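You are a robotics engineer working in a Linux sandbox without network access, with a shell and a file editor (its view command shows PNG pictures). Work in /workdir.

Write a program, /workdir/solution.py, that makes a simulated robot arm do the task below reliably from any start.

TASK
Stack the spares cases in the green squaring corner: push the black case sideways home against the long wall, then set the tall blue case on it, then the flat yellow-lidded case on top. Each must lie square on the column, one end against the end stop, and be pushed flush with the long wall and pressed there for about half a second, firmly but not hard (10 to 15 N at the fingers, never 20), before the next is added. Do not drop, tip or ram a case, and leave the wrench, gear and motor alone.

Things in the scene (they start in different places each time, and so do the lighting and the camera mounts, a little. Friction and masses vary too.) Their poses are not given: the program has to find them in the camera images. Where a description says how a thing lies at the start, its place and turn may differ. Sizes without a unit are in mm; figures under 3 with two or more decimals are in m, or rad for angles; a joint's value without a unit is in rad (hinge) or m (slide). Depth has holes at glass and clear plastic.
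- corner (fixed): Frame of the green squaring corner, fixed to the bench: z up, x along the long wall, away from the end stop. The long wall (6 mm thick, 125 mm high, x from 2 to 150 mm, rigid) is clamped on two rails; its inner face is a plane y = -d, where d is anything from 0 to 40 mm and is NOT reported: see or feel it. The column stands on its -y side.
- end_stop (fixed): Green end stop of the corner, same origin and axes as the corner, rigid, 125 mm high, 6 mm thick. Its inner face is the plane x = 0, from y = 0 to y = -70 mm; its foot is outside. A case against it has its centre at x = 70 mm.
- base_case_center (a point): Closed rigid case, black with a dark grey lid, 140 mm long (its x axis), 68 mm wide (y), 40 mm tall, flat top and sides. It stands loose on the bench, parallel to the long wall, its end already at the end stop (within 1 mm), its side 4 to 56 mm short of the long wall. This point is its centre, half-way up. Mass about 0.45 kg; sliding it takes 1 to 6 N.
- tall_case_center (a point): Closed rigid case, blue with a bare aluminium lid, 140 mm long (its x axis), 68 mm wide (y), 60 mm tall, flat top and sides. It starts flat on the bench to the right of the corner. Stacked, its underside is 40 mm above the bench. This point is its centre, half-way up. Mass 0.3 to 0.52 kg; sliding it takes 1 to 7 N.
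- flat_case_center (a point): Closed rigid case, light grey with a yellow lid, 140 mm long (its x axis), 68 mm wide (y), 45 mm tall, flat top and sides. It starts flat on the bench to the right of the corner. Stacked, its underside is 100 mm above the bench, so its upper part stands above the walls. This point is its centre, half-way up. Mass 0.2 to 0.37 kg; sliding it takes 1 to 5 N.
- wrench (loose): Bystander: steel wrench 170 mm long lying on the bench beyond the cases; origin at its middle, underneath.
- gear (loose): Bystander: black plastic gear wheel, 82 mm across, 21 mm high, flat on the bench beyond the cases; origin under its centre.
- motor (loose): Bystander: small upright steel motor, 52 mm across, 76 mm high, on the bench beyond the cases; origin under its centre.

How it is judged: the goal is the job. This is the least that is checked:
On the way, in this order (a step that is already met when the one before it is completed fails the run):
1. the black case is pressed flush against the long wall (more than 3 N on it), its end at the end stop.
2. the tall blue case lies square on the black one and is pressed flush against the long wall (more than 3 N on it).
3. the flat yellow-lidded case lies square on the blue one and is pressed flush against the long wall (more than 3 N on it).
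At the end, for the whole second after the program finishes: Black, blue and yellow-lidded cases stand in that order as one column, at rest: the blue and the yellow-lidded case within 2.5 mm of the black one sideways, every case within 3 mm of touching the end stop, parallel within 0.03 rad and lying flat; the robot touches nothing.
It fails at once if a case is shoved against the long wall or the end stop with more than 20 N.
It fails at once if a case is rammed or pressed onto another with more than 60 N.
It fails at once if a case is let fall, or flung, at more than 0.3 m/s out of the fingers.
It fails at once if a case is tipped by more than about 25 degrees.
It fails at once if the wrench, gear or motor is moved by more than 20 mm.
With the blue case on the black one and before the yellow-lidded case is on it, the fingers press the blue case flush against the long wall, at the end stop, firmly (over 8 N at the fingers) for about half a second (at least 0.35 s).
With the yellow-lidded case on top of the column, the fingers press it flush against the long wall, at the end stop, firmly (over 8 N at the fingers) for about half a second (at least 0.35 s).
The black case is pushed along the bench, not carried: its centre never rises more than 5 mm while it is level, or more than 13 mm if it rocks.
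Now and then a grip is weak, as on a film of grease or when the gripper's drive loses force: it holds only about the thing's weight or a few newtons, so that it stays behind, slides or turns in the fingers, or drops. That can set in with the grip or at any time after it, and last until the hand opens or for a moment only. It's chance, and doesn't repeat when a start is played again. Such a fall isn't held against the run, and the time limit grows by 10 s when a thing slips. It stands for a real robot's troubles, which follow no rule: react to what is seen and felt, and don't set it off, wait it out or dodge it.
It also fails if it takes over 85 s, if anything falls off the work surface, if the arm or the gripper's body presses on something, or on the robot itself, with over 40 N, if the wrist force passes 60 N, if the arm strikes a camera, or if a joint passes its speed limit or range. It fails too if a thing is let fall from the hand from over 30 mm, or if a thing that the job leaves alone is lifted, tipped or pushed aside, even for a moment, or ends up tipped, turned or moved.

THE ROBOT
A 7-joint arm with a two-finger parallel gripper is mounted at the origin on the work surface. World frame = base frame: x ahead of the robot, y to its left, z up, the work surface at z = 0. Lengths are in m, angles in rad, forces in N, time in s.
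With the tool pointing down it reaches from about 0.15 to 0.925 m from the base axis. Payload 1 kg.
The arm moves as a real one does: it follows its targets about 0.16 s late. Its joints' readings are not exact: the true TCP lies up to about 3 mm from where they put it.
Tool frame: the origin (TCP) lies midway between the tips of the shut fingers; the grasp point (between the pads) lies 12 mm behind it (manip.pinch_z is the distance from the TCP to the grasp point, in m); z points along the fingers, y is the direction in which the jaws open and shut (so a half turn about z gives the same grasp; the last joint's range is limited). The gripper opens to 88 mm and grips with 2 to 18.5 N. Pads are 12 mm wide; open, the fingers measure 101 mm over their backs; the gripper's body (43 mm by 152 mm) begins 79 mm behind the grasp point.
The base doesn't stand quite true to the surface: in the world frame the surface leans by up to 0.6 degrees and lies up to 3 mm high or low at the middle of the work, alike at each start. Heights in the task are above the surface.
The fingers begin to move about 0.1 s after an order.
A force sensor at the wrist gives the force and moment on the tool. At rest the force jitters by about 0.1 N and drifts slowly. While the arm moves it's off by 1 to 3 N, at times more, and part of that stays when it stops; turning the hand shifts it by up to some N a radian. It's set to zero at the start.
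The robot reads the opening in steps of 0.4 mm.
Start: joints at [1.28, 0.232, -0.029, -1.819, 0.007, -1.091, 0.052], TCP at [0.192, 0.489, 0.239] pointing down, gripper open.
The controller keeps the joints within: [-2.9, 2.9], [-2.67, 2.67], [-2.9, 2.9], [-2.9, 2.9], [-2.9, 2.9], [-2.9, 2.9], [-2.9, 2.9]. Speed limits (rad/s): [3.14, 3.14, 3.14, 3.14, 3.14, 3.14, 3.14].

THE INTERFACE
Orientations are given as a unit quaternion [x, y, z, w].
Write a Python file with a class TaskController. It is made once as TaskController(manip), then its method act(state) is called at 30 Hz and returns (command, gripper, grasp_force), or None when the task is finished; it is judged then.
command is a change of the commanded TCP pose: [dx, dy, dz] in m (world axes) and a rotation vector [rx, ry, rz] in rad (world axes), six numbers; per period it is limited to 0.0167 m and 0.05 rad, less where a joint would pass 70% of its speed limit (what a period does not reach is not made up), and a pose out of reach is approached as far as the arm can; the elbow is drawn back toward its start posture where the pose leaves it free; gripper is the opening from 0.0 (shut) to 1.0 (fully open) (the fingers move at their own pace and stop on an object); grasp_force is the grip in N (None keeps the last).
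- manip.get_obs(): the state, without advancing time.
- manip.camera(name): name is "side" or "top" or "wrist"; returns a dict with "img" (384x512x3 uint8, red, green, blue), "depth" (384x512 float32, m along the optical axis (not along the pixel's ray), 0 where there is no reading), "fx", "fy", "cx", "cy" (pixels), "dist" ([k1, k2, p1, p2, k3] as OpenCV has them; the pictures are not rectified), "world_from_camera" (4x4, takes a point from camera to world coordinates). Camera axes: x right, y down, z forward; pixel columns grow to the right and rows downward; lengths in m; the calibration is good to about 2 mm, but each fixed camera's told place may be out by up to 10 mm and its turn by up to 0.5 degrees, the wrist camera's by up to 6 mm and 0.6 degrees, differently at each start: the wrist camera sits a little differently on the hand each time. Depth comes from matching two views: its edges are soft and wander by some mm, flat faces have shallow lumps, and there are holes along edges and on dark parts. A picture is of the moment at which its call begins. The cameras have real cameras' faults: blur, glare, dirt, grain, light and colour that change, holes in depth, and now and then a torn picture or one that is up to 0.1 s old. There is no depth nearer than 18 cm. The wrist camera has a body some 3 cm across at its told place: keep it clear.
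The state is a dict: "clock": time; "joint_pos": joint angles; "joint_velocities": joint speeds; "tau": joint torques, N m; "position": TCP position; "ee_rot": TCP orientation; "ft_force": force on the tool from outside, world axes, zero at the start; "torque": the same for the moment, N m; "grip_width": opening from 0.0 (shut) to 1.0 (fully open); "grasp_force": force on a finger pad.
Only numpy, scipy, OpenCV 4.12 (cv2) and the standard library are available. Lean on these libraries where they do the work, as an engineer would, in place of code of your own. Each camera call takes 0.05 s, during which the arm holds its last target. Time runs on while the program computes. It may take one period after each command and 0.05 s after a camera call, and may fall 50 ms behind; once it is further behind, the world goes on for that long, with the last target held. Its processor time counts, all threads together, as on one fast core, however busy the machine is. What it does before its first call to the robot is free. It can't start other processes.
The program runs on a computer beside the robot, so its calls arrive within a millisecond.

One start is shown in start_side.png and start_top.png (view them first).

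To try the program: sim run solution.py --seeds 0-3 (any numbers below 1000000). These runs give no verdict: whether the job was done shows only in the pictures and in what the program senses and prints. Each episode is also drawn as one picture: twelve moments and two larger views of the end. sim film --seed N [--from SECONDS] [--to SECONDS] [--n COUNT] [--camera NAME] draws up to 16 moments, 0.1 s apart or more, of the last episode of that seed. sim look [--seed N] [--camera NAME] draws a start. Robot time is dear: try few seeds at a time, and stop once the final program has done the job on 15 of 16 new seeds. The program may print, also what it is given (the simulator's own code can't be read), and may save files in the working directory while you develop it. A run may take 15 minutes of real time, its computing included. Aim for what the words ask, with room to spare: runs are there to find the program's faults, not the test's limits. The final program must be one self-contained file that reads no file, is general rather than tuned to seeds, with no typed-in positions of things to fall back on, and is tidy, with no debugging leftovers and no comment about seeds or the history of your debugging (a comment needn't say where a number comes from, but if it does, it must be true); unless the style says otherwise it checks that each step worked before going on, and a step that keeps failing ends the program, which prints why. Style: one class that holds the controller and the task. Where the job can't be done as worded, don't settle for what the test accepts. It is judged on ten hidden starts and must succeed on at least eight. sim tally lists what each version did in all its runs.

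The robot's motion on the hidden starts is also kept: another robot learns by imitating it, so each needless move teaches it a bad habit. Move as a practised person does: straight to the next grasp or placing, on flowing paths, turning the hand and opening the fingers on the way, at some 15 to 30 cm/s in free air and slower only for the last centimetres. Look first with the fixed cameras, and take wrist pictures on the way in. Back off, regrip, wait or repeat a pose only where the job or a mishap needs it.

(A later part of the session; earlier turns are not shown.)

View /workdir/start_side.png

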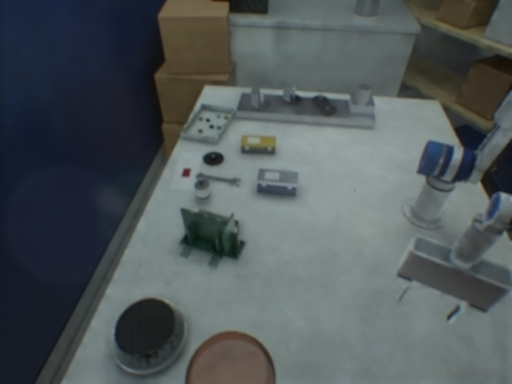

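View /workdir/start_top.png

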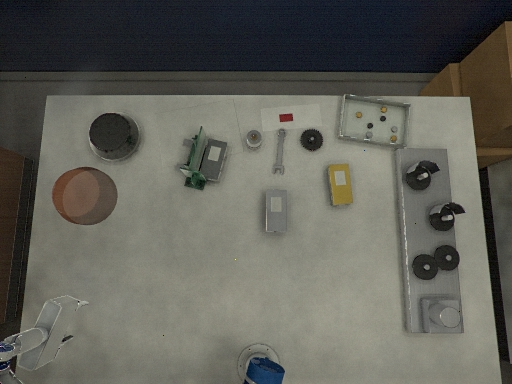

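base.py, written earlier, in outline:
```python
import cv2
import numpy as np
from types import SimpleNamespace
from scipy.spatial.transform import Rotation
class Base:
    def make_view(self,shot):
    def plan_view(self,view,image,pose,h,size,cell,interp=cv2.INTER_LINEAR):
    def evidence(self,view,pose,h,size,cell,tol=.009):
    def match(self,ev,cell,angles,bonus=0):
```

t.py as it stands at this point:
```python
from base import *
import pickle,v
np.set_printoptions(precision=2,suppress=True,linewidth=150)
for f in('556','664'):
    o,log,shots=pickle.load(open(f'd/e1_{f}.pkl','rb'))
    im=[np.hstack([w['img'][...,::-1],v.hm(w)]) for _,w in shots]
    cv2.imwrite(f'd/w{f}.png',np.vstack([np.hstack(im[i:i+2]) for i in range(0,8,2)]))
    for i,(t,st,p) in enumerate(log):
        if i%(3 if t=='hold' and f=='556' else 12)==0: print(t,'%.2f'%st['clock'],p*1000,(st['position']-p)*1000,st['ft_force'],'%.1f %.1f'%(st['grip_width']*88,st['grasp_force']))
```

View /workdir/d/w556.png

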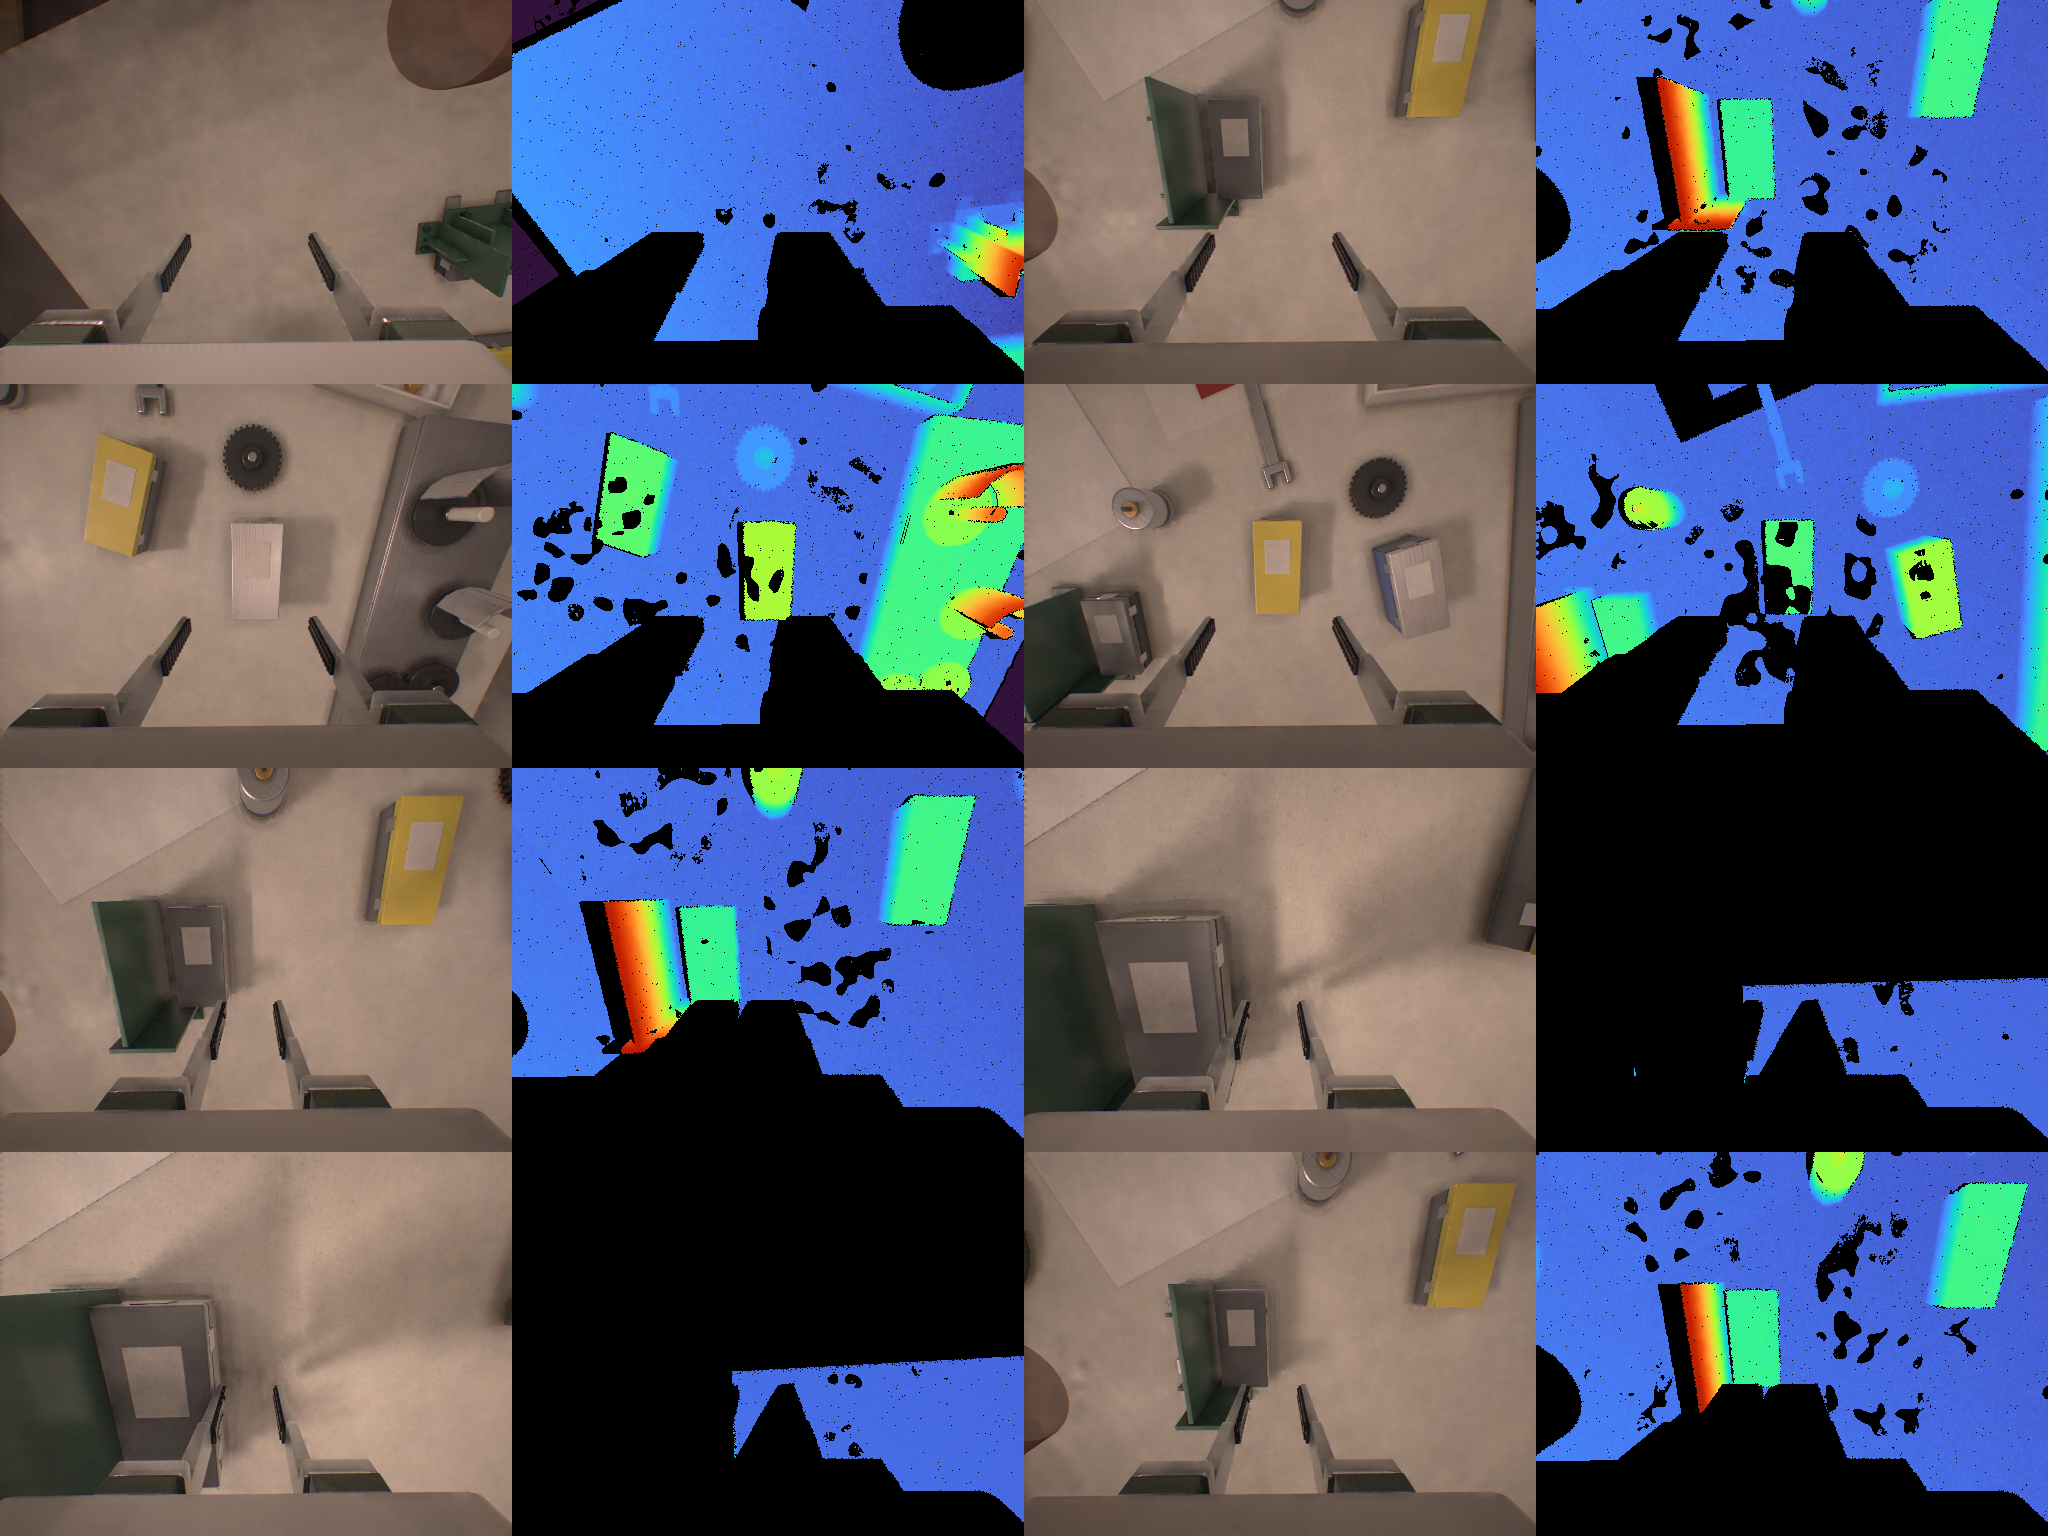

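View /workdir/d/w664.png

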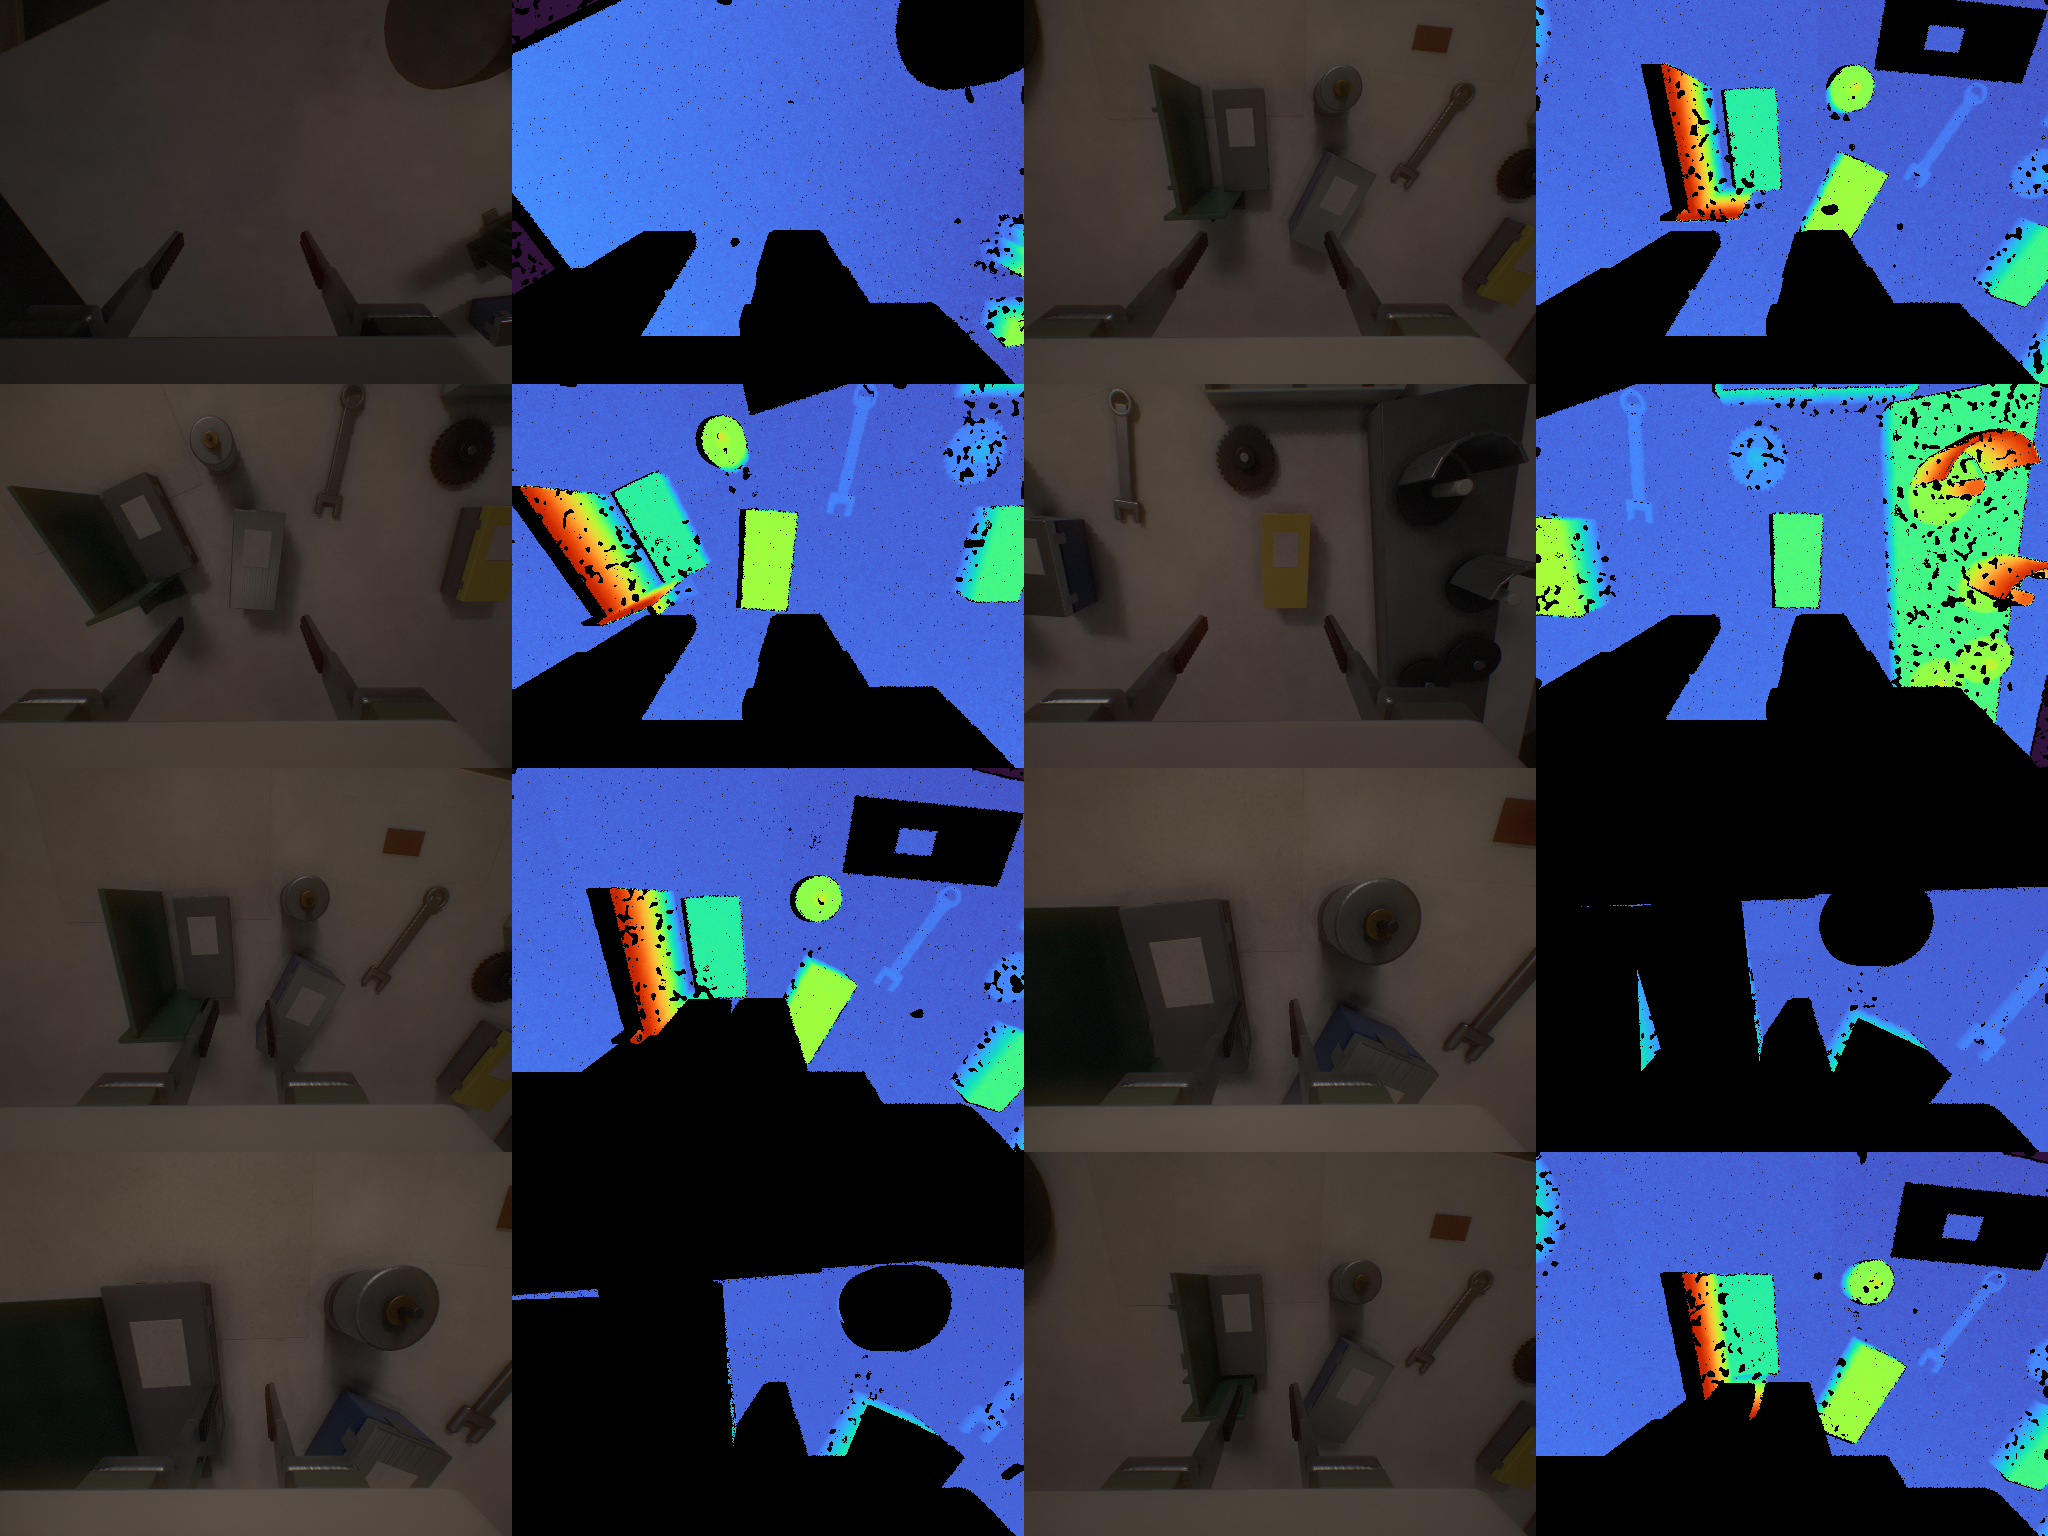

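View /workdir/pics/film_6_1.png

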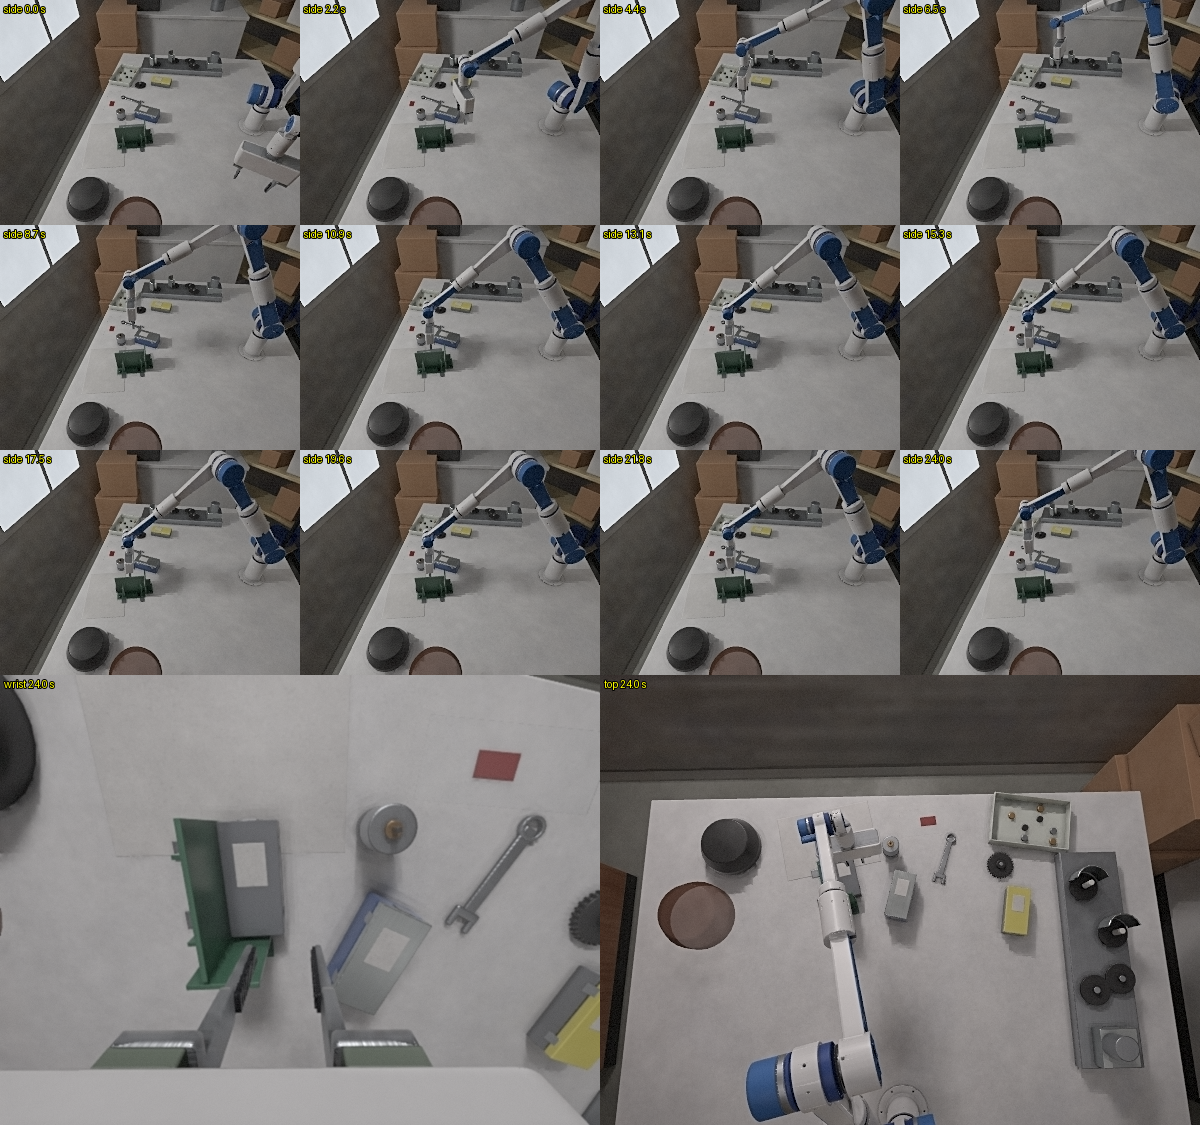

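```bash
cd /workdir; cat > t.py <<'E'
from base import *
import pickle,glob,time
from scipy.optimize import least_squares
np.set_printoptions(precision=4,suppress=True,linewidth=170)
B=Base();ims=[]
for f in sorted(glob.glob('d/p*.pkl')):
    d=pickle.load(open(f,'rb'));w=d['wrist'];ok=w['depth']>0
    last=383-np.argmax(ok[::-1],0);print(last[130:400:6])
    im=np.clip(w['img'][...,::-1]*(130/w['img'].mean()),0,255).astype('u1');im=cv2.resize(im[215:355,100:420],None,fx=3,fy=3,interpolation=cv2.INTER_CUBIC)
    m=cv2.resize(ok[215:355,100:420].astype('u1'),None,fx=3,fy=3,interpolation=0)
    im[cv2.dilate(m,None)!=m]=(0,255,0);ims.append(im)
cv2.imwrite('d/w.png',np.vstack([np.hstack(ims[:2]),np.hstack(ims[2:])]))
R=Rotation.from_quat(d['st']['ee_rot']).as_matrix();T=w['world_from_camera'];print(R.T@T[:3,:3],R.T@(T[:3,3]-d['st']['position']))
def loc(p,P):
    c,s=np.cos(p[2]),np.sin(p[2]);return (P-p[:2])@np.array([[c,-s],[s,c]])
def fit(v,g,h):
    cell=.003;size=(81,81)
    sc,at,a=B.match(B.evidence(v,g,h,size,cell),cell,np.radians(np.arange(-12,13,3)))
    o=(np.array(at)-40)*cell;c,s=np.cos(g[2]),np.sin(g[2]);p=np.r_[g[:2]+np.array([[c,-s],[s,c]])@o,g[2]+a]
    m=abs(v.height-h)<.006;P=np.c_[v.x[m],v.y[m]];L=loc(p,P);half=np.array([.07,.034])
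    k=(abs(L)<half+.007).all(1);P=P[k];L=L[k];hh=np.median(v.height[m][k]);E=[]
    for ax in(0,1):
        for sg in(1,-1):
            for t in np.arange(-half[1-ax]+.008,half[1-ax]-.007,.004):
                i=np.flatnonzero((abs(L[:,1-ax]-t)<.002)&(sg*L[:,ax]>half[ax]-.006))
                if len(i):E.append((i[np.argmax(sg*L[i,ax])],ax,sg))
    i,ax,sg=np.array(E).T
    f=lambda q:sg*loc(q,P[i])[np.arange(len(i)),ax]-half[ax]-q[3+ax]
    r=least_squares(f,np.r_[p,0,0],loss='cauchy',f_scale=.0007)
    return r.x,round(sc,2),len(i),round(float(np.median(abs(r.fun))*1e3),2),round(float(hh),4),round(v.plane@[*p[:2],1],4),v.plane
for f in('556','664'):
    o,log,shots=pickle.load(open(f'd/e1_{f}.pkl','rb'))
    for n,ii in(('black',(1,2,3,4,7)),('blue',(1,2,3,4,7)),('yellow',(1,2,3,4,7))):
        print(n,o[n])
        for i in ii:
            v=B.make_view(shots[i][1]);t=time.time()
            try:r=fit(v,o[n][:3],HEIGHT[n])
            except Exception as e:continue
            print(i,*r,round(time.time()-t,3))
            if n=='black':
                m=(v.height>.055)&(v.height<.115);L=loc(r[0],np.c_[v.x[m],v.y[m]]);L=L[(abs(L[:,0]-.005)<.06)&(L[:,1]>.025)&(L[:,1]<.1)]
                if len(L)>9:q=np.polyfit(*L.T,1);print('    wall',q,q[0]+r[0][2],len(L),np.std(L[:,1]-np.polyval(q,L[:,0])))
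    for t,st,p in log[250::30]:print(t,Rotation.from_quat(st['ee_rot']).as_euler('xyz'),st['torque'])
E
python t.py 2>/dev/null
```

View /workdir/d/w.png

```text
[237 233 335 335 335 336 336 335 336 335 336 336 335 335 336 335 335 336 335 308 300 260 235 231 231 231 231 231 231 231 231 234 243 253 262 268 275 284 293 302 305 305
 305 305 305]
[230 332 333 333 333 333 333 333 333 333 333 333 333 333 333 333 333 333 333 301 290 250 230 227 227 227 227 227 227 227 227 228 237 245 255 263 265 274 282 291 299 299
 299 299 299]
[237 233 340 340 340 340 340 340 340 340 340 340 340 339 339 339 339 339 339 339 307 268 239 231 231 231 231 231 231 231 231 230 239 246 237 265 268 277 285 293 301 305
 305 305 305]
[335 335 335 335 335 335 335 335 335 335 335 335 335 335 335 335 335 304 303 278 251 233 229 229 229 229 229 229 229 229 231 242 252 261 265 274 285 294 302 302 302 302
 302 302 301]
[[ 0.     -0.956  -0.2933]
 [ 1.     -0.0002  0.0007]
 [-0.0008 -0.2933  0.956 ]] [ 0.0792  0.0071 -0.1466]
black [ 0.556   0.174  -0.2618  0.7965]
1 [ 0.5489  0.1701 -0.2535 -0.0006 -0.0008] 0.86 92 0.45 0.04 0.0012 [-0.0052  0.0099  0.0023] 0.021
    wall [0.0022 0.0587] -0.2513266551161283 2308 0.0005390149864933499
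3 [ 0.8901  0.0776 -0.2692 -0.3515  0.0001] 0.57 57 0.55 0.0398 0.0035 [-0.0035  0.0084  0.004 ] 0.023
4 [ 0.2976  0.2341 -0.2512  0.2587 -0.0007] 0.79 78 0.26 0.0399 0.0015 [-0.0047  0.0095  0.0025] 0.018
7 [ 0.5527  0.1852 -0.2589 -0.001  -0.0011] 0.71 87 0.4 0.0399 0.0011 [-0.005   0.0097  0.0021] 0.019
    wall [0.0113 0.043 ] -0.24764915901425935 1968 0.0004387058082227932
blue [ 0.52   -0.306   0.0873  0.8493]
2 [ 0.5153 -0.3132  0.063  -0.0008 -0.0009] 0.75 85 0.44 0.0601 0.002 [-0.0056  0.0065  0.007 ] 0.018
3 [ 0.5123 -0.3113  0.0629  0.0011 -0.0002] 0.84 92 0.54 0.0601 -0.0004 [-0.0035  0.0084  0.004 ] 0.021
yellow [ 0.6    -0.118  -0.2618  0.8246]
1 [ 0.6956 -0.1484 -0.263   0.1062  0.001 ] 0.78 78 0.62 0.045 -0.0019 [-0.0052  0.0099  0.0023] 0.021
2 [ 0.5966 -0.1228 -0.2564 -0.0007 -0.0002] 0.76 92 0.36 0.045 0.0028 [-0.0056  0.0065  0.007 ] 0.02
3 [ 0.5952 -0.1201 -0.2503 -0.0006 -0.0012] 0.6 66 0.59 0.0449 0.0009 [-0.0035  0.0084  0.004 ] 0.023
4 [ 0.5932 -0.1208 -0.2658 -0.      0.0007] 0.89 91 0.44 0.0449 -0.0014 [-0.0047  0.0095  0.0025] 0.02
7 [ 0.5932 -0.1204 -0.2637  0.      0.0006] 0.88 92 0.5 0.0449 -0.002 [-0.005   0.0097  0.0021] 0.018
 [ 3.1415 -0.0008 -0.2607] [-0.0752 -0.0685 -0.0524]
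 [ 3.1411 -0.0009 -0.2615] [-0.1012 -0.0797 -0.0385]
push [-3.1414 -0.0012 -0.2617] [-0.0843 -0.0694 -0.0311]
push [-3.1413 -0.0007 -0.261 ] [-0.1071 -0.0728 -0.0419]
push [ 3.141  -0.0011 -0.2626] [-0.2372 -0.0525 -0.017 ]
push [ 3.1415 -0.0009 -0.2618] [-0.2296 -0.0448 -0.0343]
push [ 3.1415 -0.0009 -0.2618] [-0.2211 -0.0583 -0.0288]
push [ 3.1372  0.0013 -0.2649] [-1.192   0.4397 -0.0034]
hold [ 3.134   0.0026 -0.2677] [-1.5027  0.7004  0.0466]
hold [ 3.1336  0.0029 -0.2681] [-1.5937  0.7506  0.059 ]
hold [ 3.133   0.0031 -0.2683] [-1.6439  0.8028  0.0499]
hold [ 3.1324  0.0033 -0.2689] [-1.7302  0.848   0.0445]
back [ 3.132   0.0035 -0.2692] [-1.7305  0.8736  0.0506]
 [-3.1396 -0.0003 -0.2594] [-0.0776 -0.0972 -0.0183]
black [0.664  0.15   0.1745 0.7414]
1 [ 0.672   0.1372  0.2173 -0.0002 -0.0009] 0.84 92 0.55 0.0398 -0.0011 [-0.0069  0.0034  0.003 ] 0.02
    wall [-0.0019  0.0591] 0.21540333746648765 1813 0.00047318487357988646
2 [ 0.6751  0.1374  0.2119 -0.0004 -0.0004] 0.8 90 0.42 0.0397 -0.0005 [-0.0062  0.0037  0.0031] 0.016
    wall [0.0051 0.0598] 0.21701507813239737 3433 0.0006996934280094507
3 [ 0.5905 -0.0012 -0.1085  0.     -0.006 ] 0.0 8 0.38 0.0397 0.001 [-0.005   0.0008  0.0038] 0.019
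    wall [-0.267   0.0188] -0.37545990887320885 44 0.0031475545026249463
4 [ 0.673   0.1371  0.2146 -0.0016 -0.0006] 0.79 90 0.38 0.0398 -0.001 [-0.0072  0.0035  0.0034] 0.019
    wall [-0.0002  0.0595] 0.21440909928123866 2727 0.0005454823159894427
7 [ 0.6741  0.1638  0.2154 -0.0003 -0.0002] 0.7 91 0.48 0.0399 -0.0012 [-0.0073  0.0035  0.0032] 0.02
    wall [-0.0015  0.0337] 0.21396979954439482 1758 0.00046993728584362906
blue [ 0.6     0.006  -0.1745  0.8077]
1 [ 1.1407 -0.1414 -0.2537 -0.5536 -0.0005] 0.67 71 0.45 0.0598 -0.0012 [-0.0069  0.0034  0.003 ] 0.022
2 [ 0.6077 -0.0021 -0.2503 -0.0016 -0.0011] 0.86 92 0.42 0.0599 -0.0006 [-0.0062  0.0037  0.0031] 0.02
3 [ 0.6188  0.0338 -0.2324 -0.0009 -0.0518] 0.6 30 0.6 0.0598 0.0007 [-0.005   0.0008  0.0038] 0.019
4 [ 0.6065 -0.003  -0.2492 -0.0011 -0.0007] 0.66 65 0.55 0.0599 -0.001 [-0.0072  0.0035  0.0034] 0.021
7 [ 0.6059 -0.0031 -0.2582 -0.0007  0.0001] 0.83 90 0.6 0.0598 -0.0012 [-0.0073  0.0035  0.0032] 0.023
yellow [ 0.552  -0.334  -0.1745  0.8126]
1 [ 0.5509 -0.347  -0.1522 -0.0008 -0.0001] 0.62 46 0.86 0.0449 -0.0019 [-0.0069  0.0034  0.003 ] 0.02
2 [ 0.5551 -0.329  -0.1194 -0.0003  0.0091] 0.68 39 1.45 0.045 -0.0015 [-0.0062  0.0037  0.0031] 0.021
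3 [ 0.5551 -0.3491 -0.177  -0.0017 -0.0008] 0.87 92 0.51 0.045 0.0008 [-0.005   0.0008  0.0038] 0.017
4 [ 0.5619 -0.2799 -0.1647 -0.0016  0.0638] 0.59 35 0.8 0.045 -0.0017 [-0.0072  0.0035  0.0034] 0.017
7 [ 0.5392 -0.3607 -0.156  -0.0098 -0.0203] 0.45 19 0.56 0.0448 -0.002 [-0.0073  0.0035  0.0032] 0.017
 [-3.1413 -0.0012  0.173 ] [ 0.0222  0.0037 -0.0011]
 [-3.1412 -0.0003  0.175 ] [ 0.0068  0.0075 -0.0001]
push [ 3.1375 -0.0299  0.1739] [0.7548 1.173  0.1471]
push [ 3.1313 -0.0306  0.1688] [-0.1746  0.8729  0.0837]
push [ 3.1304 -0.036   0.1663] [-0.3542 -0.0442 -0.0058]
push [ 3.1309 -0.0371  0.1661] [-0.3256 -0.1593 -0.02  ]
push [ 3.1313 -0.0374  0.166 ] [-0.3312 -0.2001 -0.0185]
push [ 3.1295 -0.0371  0.1634] [-0.7523 -0.1983 -0.0447]
hold [ 3.1281 -0.0372  0.1618] [-0.8897 -0.2394 -0.0568]
hold [ 3.1275 -0.0373  0.1618] [-0.9498 -0.2602 -0.0523]
hold [ 3.1272 -0.0374  0.1615] [-1.0069 -0.3291 -0.0442]
hold [ 3.1268 -0.0374  0.1609] [-1.0441 -0.3649 -0.0824]
back [ 3.127  -0.0374  0.1621] [-0.9186 -0.368  -0.0623]
 [3.14   0.0033 0.1753] [ 0.0048  0.0057 -0.0141]
```

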